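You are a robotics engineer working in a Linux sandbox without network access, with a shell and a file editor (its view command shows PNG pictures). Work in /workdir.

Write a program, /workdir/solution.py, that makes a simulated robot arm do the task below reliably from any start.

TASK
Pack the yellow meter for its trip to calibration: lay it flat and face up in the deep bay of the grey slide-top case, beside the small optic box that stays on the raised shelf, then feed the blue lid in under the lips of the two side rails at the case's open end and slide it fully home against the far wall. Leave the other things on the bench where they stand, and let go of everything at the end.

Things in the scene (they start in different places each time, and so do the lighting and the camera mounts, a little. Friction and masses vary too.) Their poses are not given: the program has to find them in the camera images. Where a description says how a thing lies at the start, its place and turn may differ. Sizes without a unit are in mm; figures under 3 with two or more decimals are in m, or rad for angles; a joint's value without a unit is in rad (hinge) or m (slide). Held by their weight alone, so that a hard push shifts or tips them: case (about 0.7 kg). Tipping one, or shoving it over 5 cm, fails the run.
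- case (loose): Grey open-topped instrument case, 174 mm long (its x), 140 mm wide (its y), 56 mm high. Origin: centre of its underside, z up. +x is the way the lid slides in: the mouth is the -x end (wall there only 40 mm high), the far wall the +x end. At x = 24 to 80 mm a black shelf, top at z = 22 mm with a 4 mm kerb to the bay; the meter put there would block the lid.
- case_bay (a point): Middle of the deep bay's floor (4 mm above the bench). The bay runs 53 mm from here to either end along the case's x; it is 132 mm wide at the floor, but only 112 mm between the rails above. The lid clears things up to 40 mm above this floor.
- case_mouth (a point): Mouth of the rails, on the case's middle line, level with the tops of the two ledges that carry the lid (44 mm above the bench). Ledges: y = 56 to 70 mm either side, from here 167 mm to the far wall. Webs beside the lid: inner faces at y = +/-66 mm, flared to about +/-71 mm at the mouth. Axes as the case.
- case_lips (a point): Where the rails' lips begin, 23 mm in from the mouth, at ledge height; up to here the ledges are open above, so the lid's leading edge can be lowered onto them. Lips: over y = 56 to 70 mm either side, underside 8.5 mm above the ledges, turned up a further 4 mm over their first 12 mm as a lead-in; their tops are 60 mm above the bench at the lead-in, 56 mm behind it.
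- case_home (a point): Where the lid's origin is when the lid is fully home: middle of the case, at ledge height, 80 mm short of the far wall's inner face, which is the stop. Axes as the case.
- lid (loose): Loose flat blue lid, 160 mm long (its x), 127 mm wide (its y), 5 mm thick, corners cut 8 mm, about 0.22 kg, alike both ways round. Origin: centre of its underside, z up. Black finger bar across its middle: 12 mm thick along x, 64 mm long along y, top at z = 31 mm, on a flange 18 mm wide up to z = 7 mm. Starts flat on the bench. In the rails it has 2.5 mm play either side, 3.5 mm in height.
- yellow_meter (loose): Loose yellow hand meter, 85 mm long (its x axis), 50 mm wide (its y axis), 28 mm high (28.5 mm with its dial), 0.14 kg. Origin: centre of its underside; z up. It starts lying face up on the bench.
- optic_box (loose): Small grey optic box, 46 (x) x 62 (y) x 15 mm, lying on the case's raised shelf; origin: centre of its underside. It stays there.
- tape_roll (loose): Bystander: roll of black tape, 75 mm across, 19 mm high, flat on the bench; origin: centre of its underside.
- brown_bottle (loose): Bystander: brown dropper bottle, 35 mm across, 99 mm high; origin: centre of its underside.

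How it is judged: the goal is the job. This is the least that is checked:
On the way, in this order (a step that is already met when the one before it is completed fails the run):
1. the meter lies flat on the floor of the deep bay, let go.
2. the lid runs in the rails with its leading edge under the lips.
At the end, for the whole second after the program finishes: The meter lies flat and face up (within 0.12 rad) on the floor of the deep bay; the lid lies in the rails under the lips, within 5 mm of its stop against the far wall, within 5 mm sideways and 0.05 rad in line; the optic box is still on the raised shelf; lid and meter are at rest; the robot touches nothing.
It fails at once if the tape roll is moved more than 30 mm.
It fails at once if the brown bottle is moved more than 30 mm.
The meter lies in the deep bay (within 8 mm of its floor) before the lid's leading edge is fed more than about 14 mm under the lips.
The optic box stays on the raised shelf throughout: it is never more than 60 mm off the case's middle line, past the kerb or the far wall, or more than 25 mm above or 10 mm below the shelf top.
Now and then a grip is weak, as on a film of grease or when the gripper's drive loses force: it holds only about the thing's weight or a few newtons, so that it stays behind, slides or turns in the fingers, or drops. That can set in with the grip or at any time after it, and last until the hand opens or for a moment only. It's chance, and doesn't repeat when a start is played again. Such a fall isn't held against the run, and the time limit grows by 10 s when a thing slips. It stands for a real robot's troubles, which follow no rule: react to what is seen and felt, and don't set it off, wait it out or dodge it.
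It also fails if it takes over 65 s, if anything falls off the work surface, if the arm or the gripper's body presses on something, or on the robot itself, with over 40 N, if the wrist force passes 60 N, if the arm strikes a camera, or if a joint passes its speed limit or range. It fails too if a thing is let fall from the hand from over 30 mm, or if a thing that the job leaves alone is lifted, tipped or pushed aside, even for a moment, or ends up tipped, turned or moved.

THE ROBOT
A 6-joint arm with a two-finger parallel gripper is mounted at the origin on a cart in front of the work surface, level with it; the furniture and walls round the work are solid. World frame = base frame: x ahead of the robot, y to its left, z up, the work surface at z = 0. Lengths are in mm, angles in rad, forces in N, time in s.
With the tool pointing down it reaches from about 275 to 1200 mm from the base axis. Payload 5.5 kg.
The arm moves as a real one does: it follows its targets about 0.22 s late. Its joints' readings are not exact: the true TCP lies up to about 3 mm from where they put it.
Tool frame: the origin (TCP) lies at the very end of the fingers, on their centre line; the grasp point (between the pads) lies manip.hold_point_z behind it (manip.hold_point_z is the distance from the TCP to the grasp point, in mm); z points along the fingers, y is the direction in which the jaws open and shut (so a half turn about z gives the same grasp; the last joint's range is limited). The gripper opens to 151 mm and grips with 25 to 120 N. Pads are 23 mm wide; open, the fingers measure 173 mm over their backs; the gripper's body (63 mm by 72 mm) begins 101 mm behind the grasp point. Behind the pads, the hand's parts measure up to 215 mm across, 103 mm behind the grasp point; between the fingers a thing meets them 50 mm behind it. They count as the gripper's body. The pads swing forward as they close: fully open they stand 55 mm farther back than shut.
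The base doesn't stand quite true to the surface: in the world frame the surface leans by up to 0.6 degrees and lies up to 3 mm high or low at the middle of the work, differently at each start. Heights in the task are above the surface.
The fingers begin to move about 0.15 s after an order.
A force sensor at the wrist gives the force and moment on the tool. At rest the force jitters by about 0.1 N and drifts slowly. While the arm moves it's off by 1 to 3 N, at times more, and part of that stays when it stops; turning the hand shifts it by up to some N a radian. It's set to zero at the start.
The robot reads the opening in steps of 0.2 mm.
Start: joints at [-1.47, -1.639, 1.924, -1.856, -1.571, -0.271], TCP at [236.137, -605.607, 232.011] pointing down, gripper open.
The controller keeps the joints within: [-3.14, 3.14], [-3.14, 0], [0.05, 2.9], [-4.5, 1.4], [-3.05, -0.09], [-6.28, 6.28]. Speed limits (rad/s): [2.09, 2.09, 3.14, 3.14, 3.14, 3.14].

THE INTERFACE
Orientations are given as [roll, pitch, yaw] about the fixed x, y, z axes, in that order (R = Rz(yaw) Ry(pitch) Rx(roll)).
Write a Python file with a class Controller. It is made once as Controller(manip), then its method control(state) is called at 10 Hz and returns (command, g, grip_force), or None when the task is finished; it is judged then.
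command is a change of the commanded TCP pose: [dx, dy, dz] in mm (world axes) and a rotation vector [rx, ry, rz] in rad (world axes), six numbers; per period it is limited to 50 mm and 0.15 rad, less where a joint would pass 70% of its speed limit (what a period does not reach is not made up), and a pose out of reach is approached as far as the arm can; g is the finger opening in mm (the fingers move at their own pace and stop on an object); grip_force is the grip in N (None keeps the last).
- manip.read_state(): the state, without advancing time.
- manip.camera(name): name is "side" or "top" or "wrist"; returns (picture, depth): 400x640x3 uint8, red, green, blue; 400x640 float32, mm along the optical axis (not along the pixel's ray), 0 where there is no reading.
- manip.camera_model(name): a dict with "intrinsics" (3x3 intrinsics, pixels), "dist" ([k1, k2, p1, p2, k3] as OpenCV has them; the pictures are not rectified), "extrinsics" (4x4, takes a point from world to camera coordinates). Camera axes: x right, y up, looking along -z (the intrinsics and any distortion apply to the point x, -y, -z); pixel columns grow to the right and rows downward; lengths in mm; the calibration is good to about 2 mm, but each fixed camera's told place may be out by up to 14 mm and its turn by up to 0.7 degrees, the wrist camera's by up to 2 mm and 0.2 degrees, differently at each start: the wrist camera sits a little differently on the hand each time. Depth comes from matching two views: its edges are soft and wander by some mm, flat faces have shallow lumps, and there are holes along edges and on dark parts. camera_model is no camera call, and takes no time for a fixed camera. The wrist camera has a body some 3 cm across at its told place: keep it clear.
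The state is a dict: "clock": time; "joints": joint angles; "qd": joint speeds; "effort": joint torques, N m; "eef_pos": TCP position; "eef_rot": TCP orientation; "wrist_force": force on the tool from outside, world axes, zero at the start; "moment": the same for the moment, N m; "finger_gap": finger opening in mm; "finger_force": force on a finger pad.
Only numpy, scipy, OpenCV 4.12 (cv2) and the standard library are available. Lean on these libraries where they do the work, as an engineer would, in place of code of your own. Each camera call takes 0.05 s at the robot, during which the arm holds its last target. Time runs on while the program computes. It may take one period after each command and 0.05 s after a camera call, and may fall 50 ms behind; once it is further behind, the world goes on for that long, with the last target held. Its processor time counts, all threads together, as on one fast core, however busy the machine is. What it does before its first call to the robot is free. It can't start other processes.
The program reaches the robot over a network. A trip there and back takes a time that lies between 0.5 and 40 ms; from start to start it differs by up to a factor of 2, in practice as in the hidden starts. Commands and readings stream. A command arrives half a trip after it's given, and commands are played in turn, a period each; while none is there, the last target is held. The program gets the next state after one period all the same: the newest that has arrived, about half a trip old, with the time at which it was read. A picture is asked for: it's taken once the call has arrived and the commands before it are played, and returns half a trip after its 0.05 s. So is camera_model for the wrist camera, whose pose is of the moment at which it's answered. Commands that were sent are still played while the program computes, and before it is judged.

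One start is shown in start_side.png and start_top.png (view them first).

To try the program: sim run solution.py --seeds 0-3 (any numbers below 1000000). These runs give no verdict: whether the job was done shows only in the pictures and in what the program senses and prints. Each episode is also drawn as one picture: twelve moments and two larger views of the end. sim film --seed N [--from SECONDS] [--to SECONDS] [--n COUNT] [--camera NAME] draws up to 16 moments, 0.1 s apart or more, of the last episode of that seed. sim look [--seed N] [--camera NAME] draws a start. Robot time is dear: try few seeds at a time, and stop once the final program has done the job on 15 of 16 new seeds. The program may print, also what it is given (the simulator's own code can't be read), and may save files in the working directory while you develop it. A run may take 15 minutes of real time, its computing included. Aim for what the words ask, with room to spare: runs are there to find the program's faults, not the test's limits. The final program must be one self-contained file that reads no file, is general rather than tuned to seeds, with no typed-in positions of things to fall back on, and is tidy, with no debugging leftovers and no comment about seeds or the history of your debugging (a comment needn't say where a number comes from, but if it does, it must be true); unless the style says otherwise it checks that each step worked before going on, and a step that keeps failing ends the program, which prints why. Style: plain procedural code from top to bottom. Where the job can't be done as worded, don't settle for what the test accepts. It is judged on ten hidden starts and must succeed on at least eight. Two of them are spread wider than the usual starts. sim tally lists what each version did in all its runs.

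View /workdir/start_side.png

View /workdir/start_top.png

```bash
cd /workdir; ls -la; sim --help; sim run --help; sim look --help; nproc; python3 -c "import numpy, scipy, cv2; print(numpy.__version__, scipy.__version__, cv2.__version__)"; python3 -c "import matplotlib"
```

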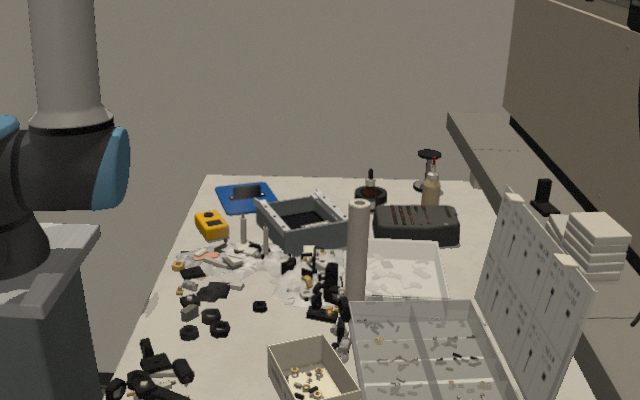

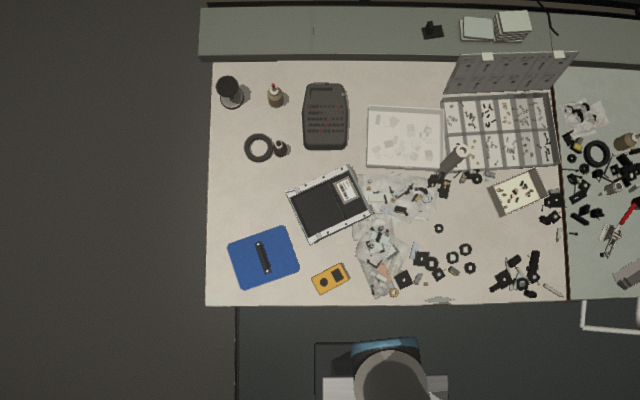

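```text
total 776
drwxr-xr-x  3 agent agent   4096 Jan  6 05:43 .
drwxr-xr-x 23 root  root    4096 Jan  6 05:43 ..
drwxr-xr-x  2 agent agent   4096 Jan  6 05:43 pics
-rw-r--r--  1 agent agent 395527 Jan  1  1970 start_side.png
-rw-r--r--  1 agent agent 383964 Jan  1  1970 start_top.png
usage: sim [-h] {run,look,film,tally} ...

positional arguments:
  {run,look,film,tally}

options:
  -h, --help            show this help message and exit
usage: sim run [-h] [--seeds SEEDS] [--film] program

positional arguments:
  program

options:
  -h, --help     show this help message and exit
  --seeds SEEDS
  --film
usage: sim look [-h] [--seed SEED] [--camera CAMERA]

options:
  -h, --help       show this help message and exit
  --seed SEED
  --camera CAMERA
4
2.3.5 1.16.1 4.12.0
Traceback (most recent call last):
  File "<string>", line 1, in <module>
    import matplotlib
ModuleNotFoundError: No module named 'matplotlib'
```

```bash
cd /workdir; for s in 0 1 2 3 4 5 6 7 8 9 10 11; do sim look --seed $s --camera top; done; sim look --seed 0 --camera wrist; ls pics; sim tally
```

```text
picture: /workdir/pics/look_1.png
picture: /workdir/pics/look_2.png
picture: /workdir/pics/look_3.png
picture: /workdir/pics/look_4.png
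picture: /workdir/pics/look_5.png
picture: /workdir/pics/look_6.png
picture: /workdir/pics/look_7.png
picture: /workdir/pics/look_8.png
picture: /workdir/pics/look_9.png
picture: /workdir/pics/look_10.png
picture: /workdir/pics/look_11.png
picture: /workdir/pics/look_12.png
picture: /workdir/pics/look_13.png
look_1.png
look_10.png
look_11.png
look_12.png
look_13.png
look_2.png
look_3.png
look_4.png
look_5.png
look_6.png
look_7.png
look_8.png
look_9.png
no runs yet
```

```bash
cd /workdir; python3 -c "
import cv2,numpy as np
ims=[cv2.imread(f'pics/look_{i}.png') for i in range(1,13)]
print(ims[0].shape)
ims=[cv2.resize(i[40:330,170:460],None,fx=1.6,fy=1.6) for i in ims]
cv2.imwrite('m.png',np.vstack([np.hstack(ims[k:k+4]) for k in (0,4,8)]))"
```

View /workdir/m.png

View /workdir/pics/look_13.png

```text
(400, 640, 3)
```

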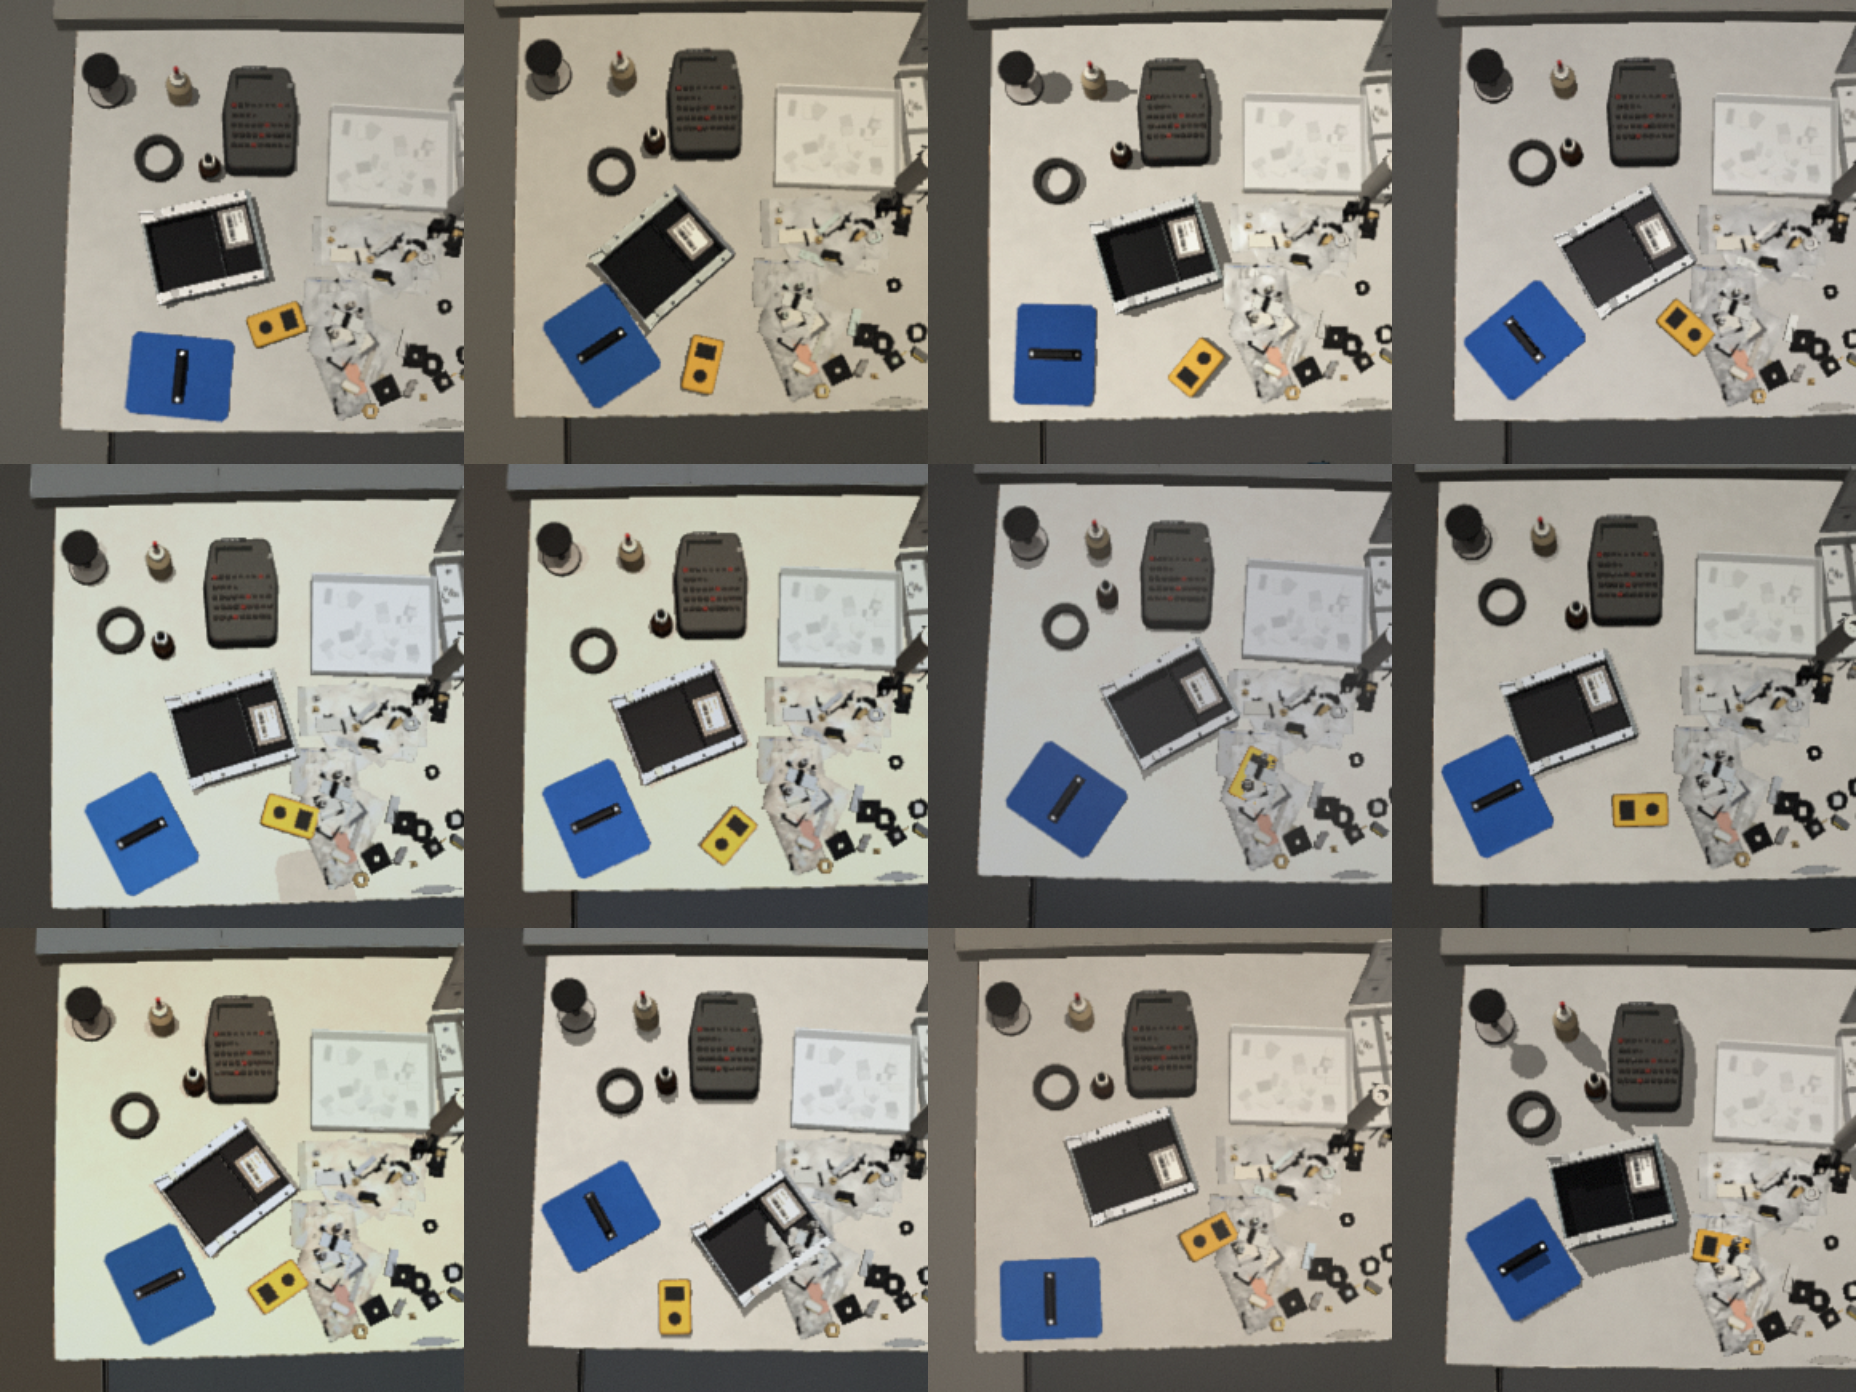

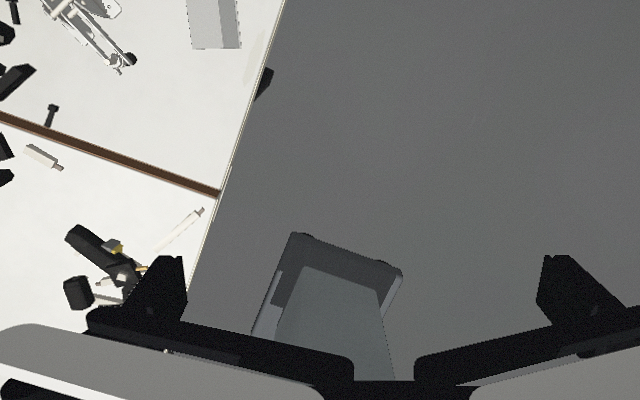

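```bash
cd /workdir; mkdir -p d; cat > probe0.py <<'E'
import numpy as np, pickle
np.set_printoptions(precision=3,suppress=True)
class Controller:
    def __init__(s,m):
        s.m=m
        print(m.hold_point_z, [a for a in dir(m) if not a.startswith('_')])
    def control(s,st):
        print(st)
        D={'st':st}
        for n in ('top','side','wrist'):
            D[n]=(s.m.camera(n),s.m.camera_model(n)); print(n,D[n][1])
        pickle.dump(D,open('/workdir/d/p0.pkl','wb'))
        return None
E
sim run probe0.py --seeds 6
```

```text
seed 6: ran (1.53 s)
  peaks (forces smoothed over 0.04 s; joint_speed as a share of its limit): {'wrist_N': 0.04, 'joint_speed': 0.0}
  printed:
    18.0 ['Unreachable', 'camera', 'camera_model', 'hold_point_z', 'read_state']
    {'clock': 0.0, 'joints': array([-1.47 , -1.639,  1.924, -1.856, -1.571, -0.271]), 'qd': array([-0.   ,  0.001,  0.001, -0.001,  0.001, -0.   ]), 'effort': array([  0.203, -39.804, -47.263,  -4.542,   0.017,   0.003]), 'eef_pos': array([ 236.127, -605.609,  232.014]), 'eef_rot': array([ 3.142, -0.   , -1.199]), 'wrist_force': array([0., 0., 0.]), 'moment': array([ 0.002, -0.009,  0.006]), 'finger_force': 0.0, 'finger_gap': 150.72}
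    top {'intrinsics': array([[539.919,   0.   , 315.436],
           [  0.   , 539.919, 193.708],
           [  0.   ,   0.   ,   1.   ]]), 'dist': array([-0.175,  0.   ,  0.   ,  0.   ,  0.   ]), 'extrinsics': array([[    0.027,    -1.   ,     0.001,   150.656],
           [    0.988,     0.027,     0.154,  -595.732],
           [   -0.154,    -0.003,     0.988, -1306.596],
           [    0.   ,     0.   ,     0.   ,     1.   ]])}
    side {'intrinsics': array([[631.768,   0.   , 319.792],
           [  0.   , 631.768, 201.987],
           [  0.   ,   0.   ,   1.   ]]), 'dist': array([-0.163,  0.   ,  0.   ,  0.   ,  0.   ]), 'extrinsics': array([[    1.   ,     0.006,     0.004,  -608.603],
           [   -0.006,     0.406,     0.914,  -128.822],
           [    0.004,    -0.914,     0.406, -1192.695],
           [    0.   ,     0.   ,     0.   ,     1.   ]])}
    wrist {'intrinsics': array([[449.148,   0.   , 323.437],
           [  0.   , 449.148, 202.001],
           [  0.   ,   0.   ,   1.   ]]), 'dist': array([0.031, 0.   , 0.   , 0.   , 0.   ]), 'extrinsics': array([[  -0.932,   -0.363,   -0.   ,   14.644],
           [   0.339,   -0.869,   -0.362, -533.954],
           [   0.131,   -0.337,    0.932, -695.991],
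           [   0.   ,    0.   ,    0.   ,    1.   ]])}
1 run
```

```bash
cd /workdir; cat > u.py <<'E'
import numpy as np, cv2, pickle
from scipy.spatial.transform import Rotation as Rot
np.set_printoptions(precision=3,suppress=True,linewidth=150)
def cloud(dep,cm):
    h,w=dep.shape
    uv=np.stack(np.meshgrid(np.arange(w),np.arange(h)),-1).astype(np.float32).reshape(-1,1,2)
    n=cv2.undistortPoints(uv,cm['intrinsics'],cm['dist']).reshape(h,w,2)
    pc=np.dstack([n[...,0]*dep,-n[...,1]*dep,-dep])
    T=np.linalg.inv(cm['extrinsics'])
    return pc@T[:3,:3].T+T[:3,3]
def zimg(P,dep,lo=-10,hi=70):
    z=cv2.applyColorMap(np.clip((P[...,2]-lo)/(hi-lo)*255,0,255).astype(np.uint8),cv2.COLORMAP_TURBO); z[dep==0]=0
    return z
E
python3 -c "
from u import *
D=pickle.load(open('d/p0.pkl','rb'))
st=D['st'];T=np.eye(4);T[:3,:3]=Rot.from_euler('xyz',st['eef_rot']).as_matrix();T[:3,3]=st['eef_pos']
print(np.linalg.inv(T)@np.linalg.inv(D['wrist'][1]['extrinsics']))
rows=[]
for n in ('top','side','wrist'):
    (im,dep),cm=D[n];P=cloud(dep,cm);print(np.linalg.inv(cm['extrinsics'])[:3,3])
    rows.append(np.hstack([im[...,::-1],zimg(P,dep,-20,150)]))
    if n=='top':
        for u,v in [(262,254),(320,205),(360,235),(215,290),(215,70),(460,160),(550,290)]: print(u,v,P[v,u])
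cv2.imwrite('m.png',cv2.resize(np.vstack(rows),None,fx=1.4,fy=1.4))
"
```

View /workdir/m.png

```text
[[  -0.       0.932    0.362   99.57 ]
 [   1.      -0.       0.     -14.485]
 [   0.       0.362   -0.932 -223.662]
 [   0.       0.       0.       1.   ]]
[ 382.756  162.619 1382.693]
262 254 [438.646 298.304   8.725]
320 205 [568.372 154.224   8.157]
360 235 [492.556  51.485  24.124]
215 290 [343.47  414.829   7.404]
215 70 [938.347 452.895 -12.837]
460 160 [ 693.839 -207.656   25.008]
550 290 [ 359.405 -446.778   22.793]
[  612.785 -1033.67    604.597]
[ 285.797 -693.112  455.676]
```

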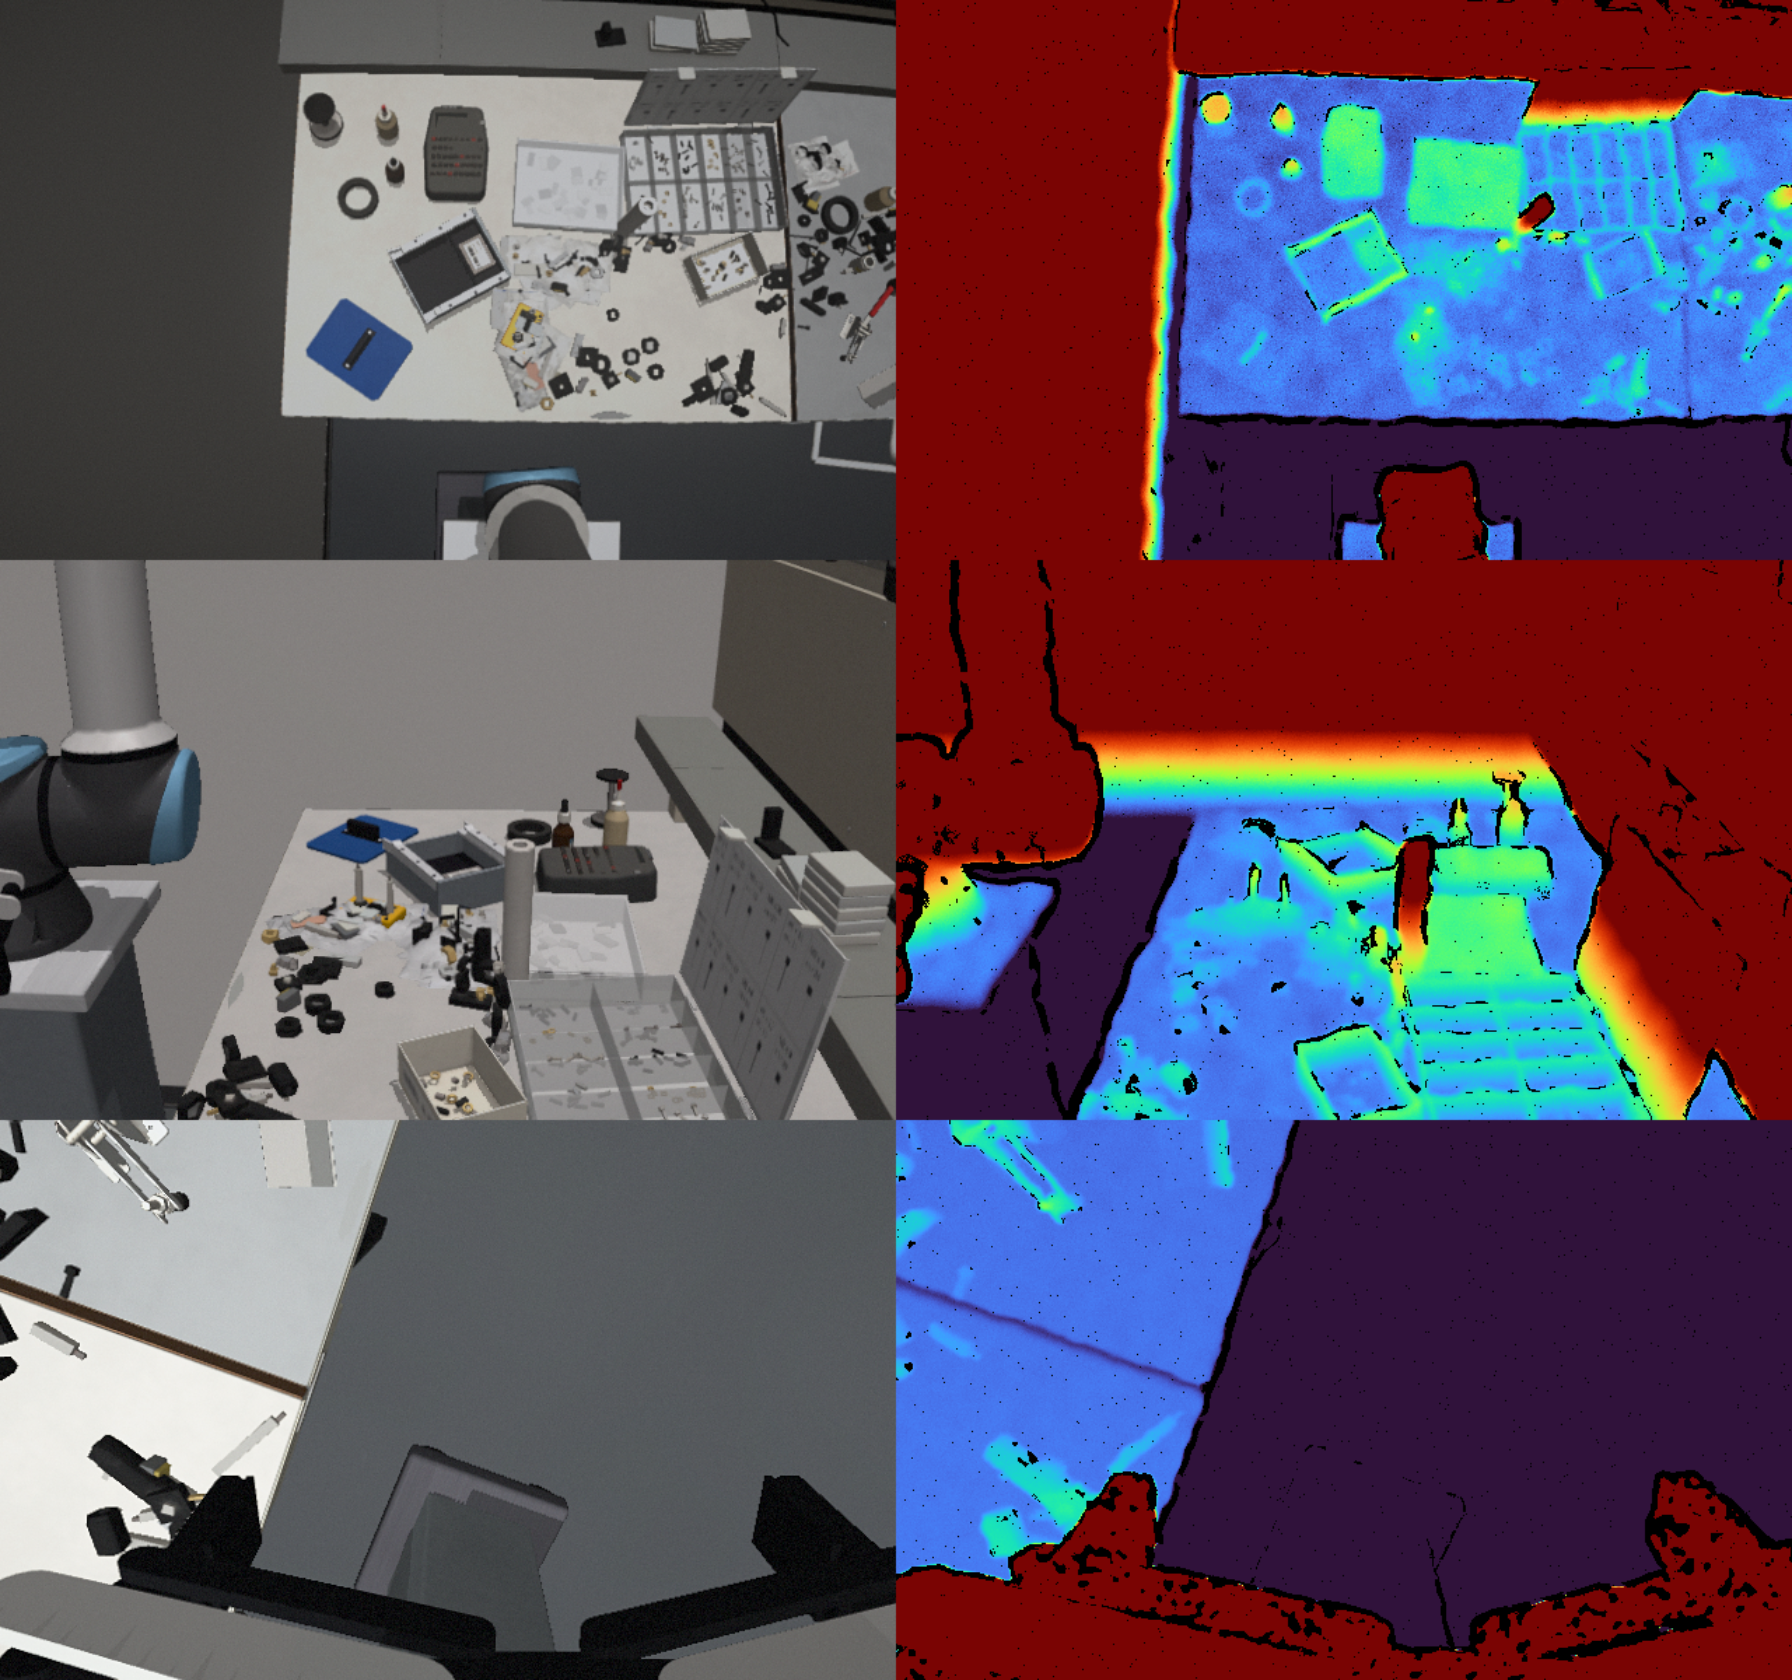

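```bash
cd /workdir; cat > probe0.py <<'E'
import numpy as np, pickle, glob
class Controller:
    def __init__(s,m): s.m=m
    def control(s,st):
        D={n:(s.m.camera(n),s.m.camera_model(n)) for n in ('top',)}
        k=len(glob.glob('/workdir/d/top_*.pkl'))
        import hashlib
        h=hashlib.md5(D['top'][1]['extrinsics'].tobytes()).hexdigest()[:6]
        pickle.dump(D,open(f'/workdir/d/top_{h}.pkl','wb')); print(h)
        return None
E
sim run probe0.py --seeds 0-23 | grep -v -e peaks -e printed | paste - - | tee seeds.txt
python3 -c "
from u import *
D=pickle.load(open('d/p0.pkl','rb'))
st=D['st'];T=np.eye(4);T[:3,:3]=Rot.from_euler('xyz',st['eef_rot']).as_matrix();T[:3,3]=st['eef_pos']
(im,dep),cm=D['wrist'];P=(cloud(dep,cm)-T[:3,3])@T[:3,:3]
for v in range(255,330,8): print(v,P[v,170],P[v,556])
"
```

```text
seed 0: ran (1.37 s)	    d1d851
seed 1: ran (1.37 s)	    d24d38
seed 2: ran (1.37 s)	    29519b
seed 3: ran (1.37 s)	    a1fc57
seed 4: ran (1.37 s)	    ce85f9
seed 5: ran (1.37 s)	    959d8b
seed 6: ran (1.37 s)	    1082bb
seed 7: ran (1.37 s)	    f48776
seed 8: ran (1.37 s)	    e42919
seed 9: ran (1.37 s)	    8f3594
seed 10: ran (1.37 s)	    f733b8
seed 11: ran (1.36 s)	    bc61dd
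seed 12: ran (1.36 s)	    6b0f42
seed 13: ran (1.37 s)	    24241e
seed 14: ran (1.37 s)	    60acaf
seed 15: ran (1.37 s)	    5d38d5
seed 16: ran (1.37 s)	    b4d156
seed 17: ran (1.37 s)	    f61337
seed 18: ran (1.37 s)	    796d97
seed 19: ran (1.37 s)	    43ae9d
seed 20: ran (1.37 s)	    1a3e69
seed 21: ran (1.37 s)	    cd9a79
seed 22: ran (1.37 s)	    b46f2d
seed 23: ran (1.37 s)	    ecc624
24 run	
255 [  99.57   -14.485 -223.662] [  99.57   -14.485 -223.662]
263 [ 11.088 -76.24  -63.476] [ 11.637  78.083 -64.203]
271 [ 11.283 -74.076 -70.184] [  9.701  77.02  -67.149]
279 [  99.57   -14.485 -223.662] [  6.154  77.611 -67.256]
287 [  5.896 -73.807 -73.053] [  99.57   -14.485 -223.662]
295 [  2.522 -74.101 -73.393] [  99.57   -14.485 -223.662]
303 [ -0.178 -73.976 -74.792] [ -2.47   77.359 -71.013]
311 [ -3.009 -73.932 -75.98 ] [ -5.549  77.46  -71.949]
319 [  11.173  -64.303 -100.803] [ -6.917  76.1   -75.277]
327 [  14.151  -61.334 -108.97 ] [  14.503   55.945 -109.135]
```

```bash
cd /workdir; awk '/seed/{gsub(":","",$2); system("mv d/top_"$NF".pkl d/t"$2".pkl")}' seeds.txt; cat > v.py <<'E'
from u import *
def ortho(im,cm,z,x0,x1,y0,y1,r):
    X,Y=np.meshgrid(np.arange(x1,x0,-r),np.arange(y1,y0,-r),indexing='ij')
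    P=np.stack([X,Y,X*0+z],-1).reshape(-1,3)@cm['extrinsics'][:3,:3].T+cm['extrinsics'][:3,3]
    uv=cv2.projectPoints((P*[1,-1,-1]).astype(float),np.zeros(3),np.zeros(3),cm['intrinsics'],cm['dist'])[0].reshape(*X.shape,2).astype(np.float32)
    return cv2.remap(im,uv,None,cv2.INTER_LINEAR)
if __name__=='__main__':
  T=[]
  for s in range(12,24):
    (im,dep),cm=pickle.load(open(f'd/t{s}.pkl','rb'))['top'];P=cloud(dep,cm)
    T.append(np.hstack([ortho(a,cm,20,300,850,-100,450,1.8) for a in(im[...,::-1].copy(),zimg(P,dep))]))
  cv2.imwrite('m.png',np.vstack([np.hstack(T[k:k+3]) for k in range(0,12,3)]))
E
python3 v.py
```

View /workdir/m.png

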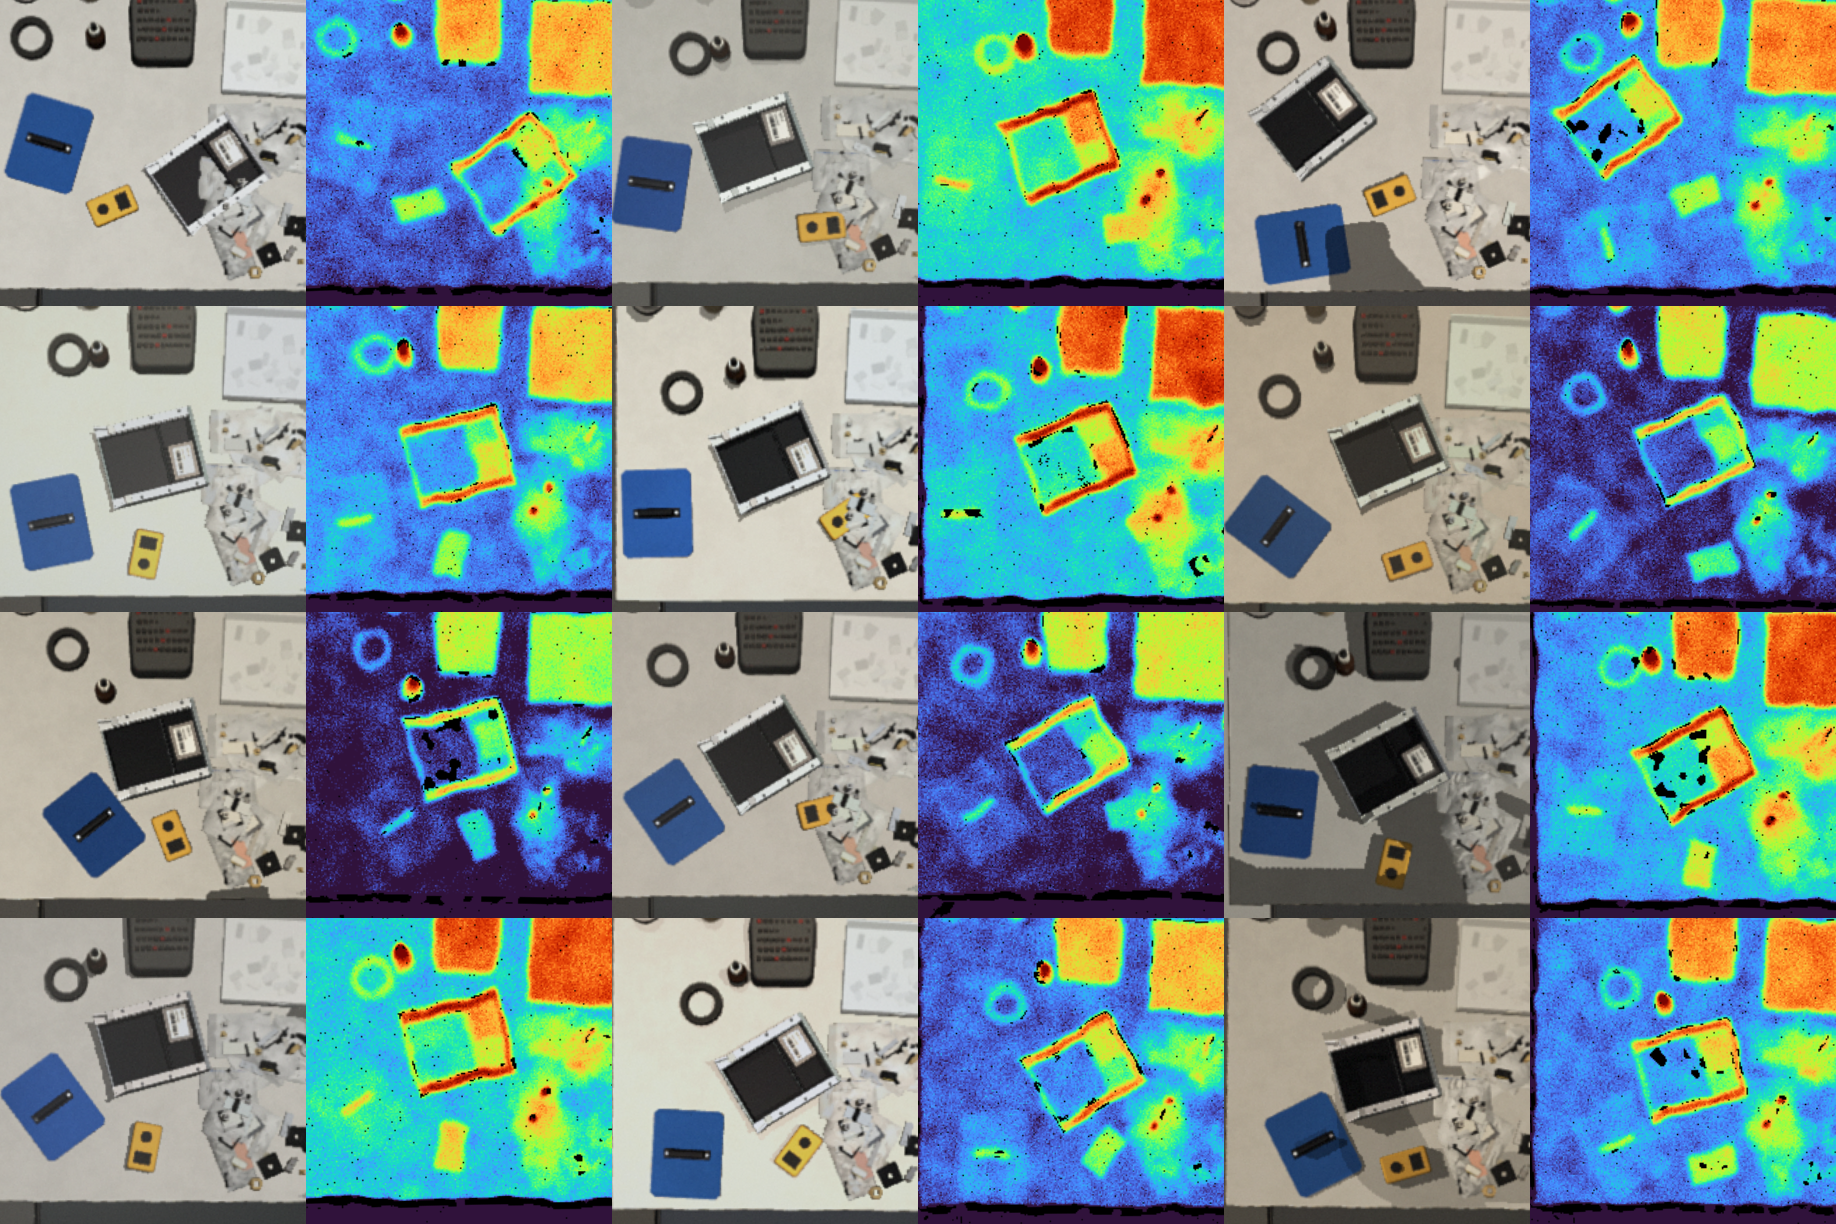

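```bash
cd /workdir; cat > c.py <<'E'
from u import *
import time
CELL=4.0; X0,Y0,NX,NY=250.,-500.,180,270
def maps(im,dep,cm):
    P=cloud(dep,cm); ok=(dep>0)&(P[...,2]>-40)
    i=np.round((P[...,0]-X0)/CELL).astype(int); j=np.round((P[...,1]-Y0)/CELL).astype(int)
    ok&=(i>=0)&(i<NX)&(j>=0)&(j<NY)
    k=(j*NX+i)[ok]
    n=np.bincount(k,minlength=NX*NY).reshape(NY,NX); z=np.bincount(k,P[...,2][ok],NX*NY).reshape(NY,NX)/np.maximum(n,1)
    z0=np.percentile(z[n>0],25)
    return np.where(n>0,np.clip(z-z0,0,60),0).astype(np.float32),z0
def case_h(x,y):
    h=np.zeros_like(x); ins=(abs(x)<87)&(abs(y)<70)
    h[ins]=4; h[ins&(x>24)]=28; h[ins&(x<-82)]=35; h[ins&(x>80)]=50; h[ins&(abs(y)>56)]=56
    return h
def coarse(H):
    g=np.arange(-27,28)*CELL; X,Y=np.meshgrid(g,g); R=[]
    for a in np.arange(0,360,7.5):
        c,s=np.cos(np.radians(a)),np.sin(np.radians(a))
        t=cv2.GaussianBlur(case_h(c*X+s*Y,-s*X+c*Y).astype(np.float32),(0,0),1)
        t=t-cv2.GaussianBlur(t,(0,0),5)
        r=cv2.matchTemplate(H-cv2.GaussianBlur(H,(0,0),5),t,cv2.TM_CCORR); _,m,_,l=cv2.minMaxLoc(r)
        R.append((m/(t*t).sum(),X0+(l[0]+27)*CELL,Y0+(l[1]+27)*CELL,a))
    return sorted(R)[::-1]
if __name__=='__main__':
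  for s in range(24):
    (im,dep),cm=pickle.load(open(f'd/t{s}.pkl','rb'))['top'];t=time.time()
    H,z0=maps(im,dep,cm);R=coarse(H);b=R[0]
    o=[r for r in R if abs((r[3]-b[3]+180)%360-180)>30][0]
    hsv=cv2.cvtColor(im,cv2.COLOR_RGB2HSV)
    f=im.astype(float)+1; r,g,bb=f[...,0],f[...,1],f[...,2]
    P=cloud(dep,cm)
    out=[]
    for m in ((hsv[...,0]>=15)&(hsv[...,0]<=35)&(hsv[...,1]>140)&(hsv[...,2]>50),(hsv[...,0]>=100)&(hsv[...,0]<=120)&(hsv[...,1]>120)&(hsv[...,2]>30)):
        m=m&(P[...,2]<80)&(P[...,2]>-30)
        n,l,st,ce=cv2.connectedComponentsWithStats(cv2.dilate(m.astype(np.uint8),np.ones((5,5))))
        a=np.bincount(l[m],minlength=n); k=np.argsort(-a)
        out.append((a[k[:3]],np.median(hsv[m&(l==k[0])],0),np.median(P[m&(l==k[0])],0).round()))
    print(s,round(z0),np.array(b),np.array(o),*out[0],*out[1],round(time.time()-t,2))
E
python3 c.py
```

```text
0 5 [  0.872 622.    236.    285.   ] [  0.765 622.    240.    105.   ] [521  39   4] [ 20. 175. 205.] [498. 128.  31.] [2945    0] [109. 179. 145.] [421. 274.  12.] 0.12
1 -4 [  0.864 566.    236.    307.5  ] [  0.782 562.    244.    127.5  ] [548  45   8] [ 19. 179. 210.] [393. 181.  26.] [2907    0] [108. 173. 127.] [428. 336.   4.] 0.11
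2 6 [  0.885 598.    188.    285.   ] [  0.795 598.    192.    105.   ] [521  39   3] [ 20. 172. 230.] [418. 130.  33.] [2782    0] [109. 179. 137.] [442. 354.  14.] 0.09
3 6 [  0.776 594.    168.    300.   ] [  0.681 810.    408.      0.   ] [503  36   2] [ 20. 174. 212.] [468.  78.  31.] [2810    0] [109. 183. 156.] [454. 332.   7.] 0.1
4 -9 [  0.921 590.    172.    285.   ] [  0.811 590.    176.    105.   ] [510  17   4] [ 26. 162. 208.] [450.  94.  17.] [2963    0] [107. 179. 173.] [432. 321.  -4.] 0.09
5 -11 [  0.766 594.    204.    292.5  ] [  0.697 590.    208.    112.5  ] [500  11   1] [ 25. 165. 204.] [408. 133.  14.] [2784    0] [108. 179. 165.] [442. 340.  -3.] 0.09
6 4 [  0.842 610.    148.    300.   ] [  0.757 606.    152.    120.   ] [150  12   1] [ 24. 150. 185.] [492.  40.  29.] [2728    0] [110. 157. 127.] [450. 313.   7.] 0.09
7 6 [  0.838 598.    240.    292.5  ] [  0.757 594.    244.    112.5  ] [527  36   1] [ 21. 174. 192.] [442. 131.  29.] [2931    0] [109. 184. 143.] [467. 354.  12.] 0.09
8 11 [  0.811 594.    172.    307.5  ] [  0.716 590.    176.    127.5  ] [513  16   4] [ 25. 166. 211.] [434.  97.  39.] [2825    0] [107. 176. 140.] [443. 283.  16.] 0.1
9 5 [  0.725 522.     96.    307.5  ] [  0.672 830.    420.      0.   ] [513  30   3] [ 22. 169. 216.] [405. 232.  31.] [2708    0] [108. 183. 153.] [552. 352.   8.] 0.09
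10 1 [  0.881 614.    204.    285.   ] [  0.787 614.    208.    105.   ] [467  41   4] [ 19. 165. 215.] [498.  94.  29.] [2781  265    0] [109. 158. 142.] [409. 341.  11.] 0.1
11 -1 [  0.865 582.    200.    285.   ] [  0.761 582.    200.    105.   ] [284  41   4] [ 19. 175. 208.] [502.  46.  26.] [2904    0] [109. 180. 132.] [477. 338.   3.] 0.1
12 -1 [  0.671 538.     76.    307.5  ] [  0.66 814.   424.     0.  ] [489  27   3] [ 21. 172. 215.] [478. 252.  26.] [2658    0] [108. 183. 140.] [592. 364.   4.] 0.1
13 13 [  0.843 582.    196.    292.5  ] [  0.766 582.    196.    112.5  ] [476  22   1] [ 20. 163. 206.] [442.  80.  38.] [2774    0] [110. 163. 132.] [517. 379.  19.] 0.09
14 4 [  0.844 638.    288.    307.5  ] [  0.765 634.    292.    127.5  ] [546  45   4] [ 19. 176. 220.] [499. 149.  28.] [2965    0] [108. 177. 135.] [411. 310.   6.] 0.1
15 -1 [  0.902 578.    176.    285.   ] [  0.793 578.    176.    105.   ] [456   5   1] [ 26. 146. 205.] [400. 189.  26.] [2812    0] [109. 151. 146.] [460. 359.   8.] 0.1
16 13 [  0.86 578.   164.   292.5 ] [  0.783 574.    168.    112.5  ] [293  19   4] [ 24. 166. 214.] [464.  50.  39.] [2769    0] [109. 184. 163.] [477. 370.  14.] 0.1
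17 -9 [  0.815 590.    152.    292.5  ] [  0.745 590.    156.    112.5  ] [530  33   3] [ 19. 170. 197.] [392. 118.  19.] [2779    0] [108. 141. 107.] [454. 356.  -1.] 0.1
18 -13 [  0.858 606.    168.    285.   ] [  0.781 602.    172.    105.   ] [504  40   5] [ 19. 177. 209.] [452. 143.  13.] [2740    0] [109. 179. 109.] [468. 282.  -6.] 0.1
19 -9 [  0.886 594.    180.    300.   ] [  0.788 594.    180.    120.   ] [325  39   2] [ 19. 171. 208.] [490.  80.  16.] [2702    0] [109. 154. 133.] [491. 342.  -2.] 0.1
20 11 [  0.86 574.   152.   300.  ] [  0.758 570.    156.    120.   ] [525   0] [ 19. 179. 132.] [394. 146.  33.] [2803    0] [109. 179.  95.] [489. 351.  11.] 0.1
21 12 [  0.831 622.    176.    285.   ] [  0.717 622.    180.    105.   ] [470  34   1] [ 20. 162. 202.] [442. 190.  37.] [2721    0] [110. 158. 148.] [509. 356.  18.] 0.1
22 0 [  0.876 570.    152.    300.   ] [  0.777 570.    152.    120.   ] [501  22   4] [ 24. 166. 212.] [435. 114.  24.] [2772    0] [108. 180. 141.] [424. 317.   5.] 0.1
23 4 [  0.84 574.   164.   285.  ] [  0.76 574.   168.   105.  ] [527  46  11] [ 18. 183. 162.] [406. 127.  30.] [2820    0] [108. 175. 109.] [443. 291.   6.] 0.1
```

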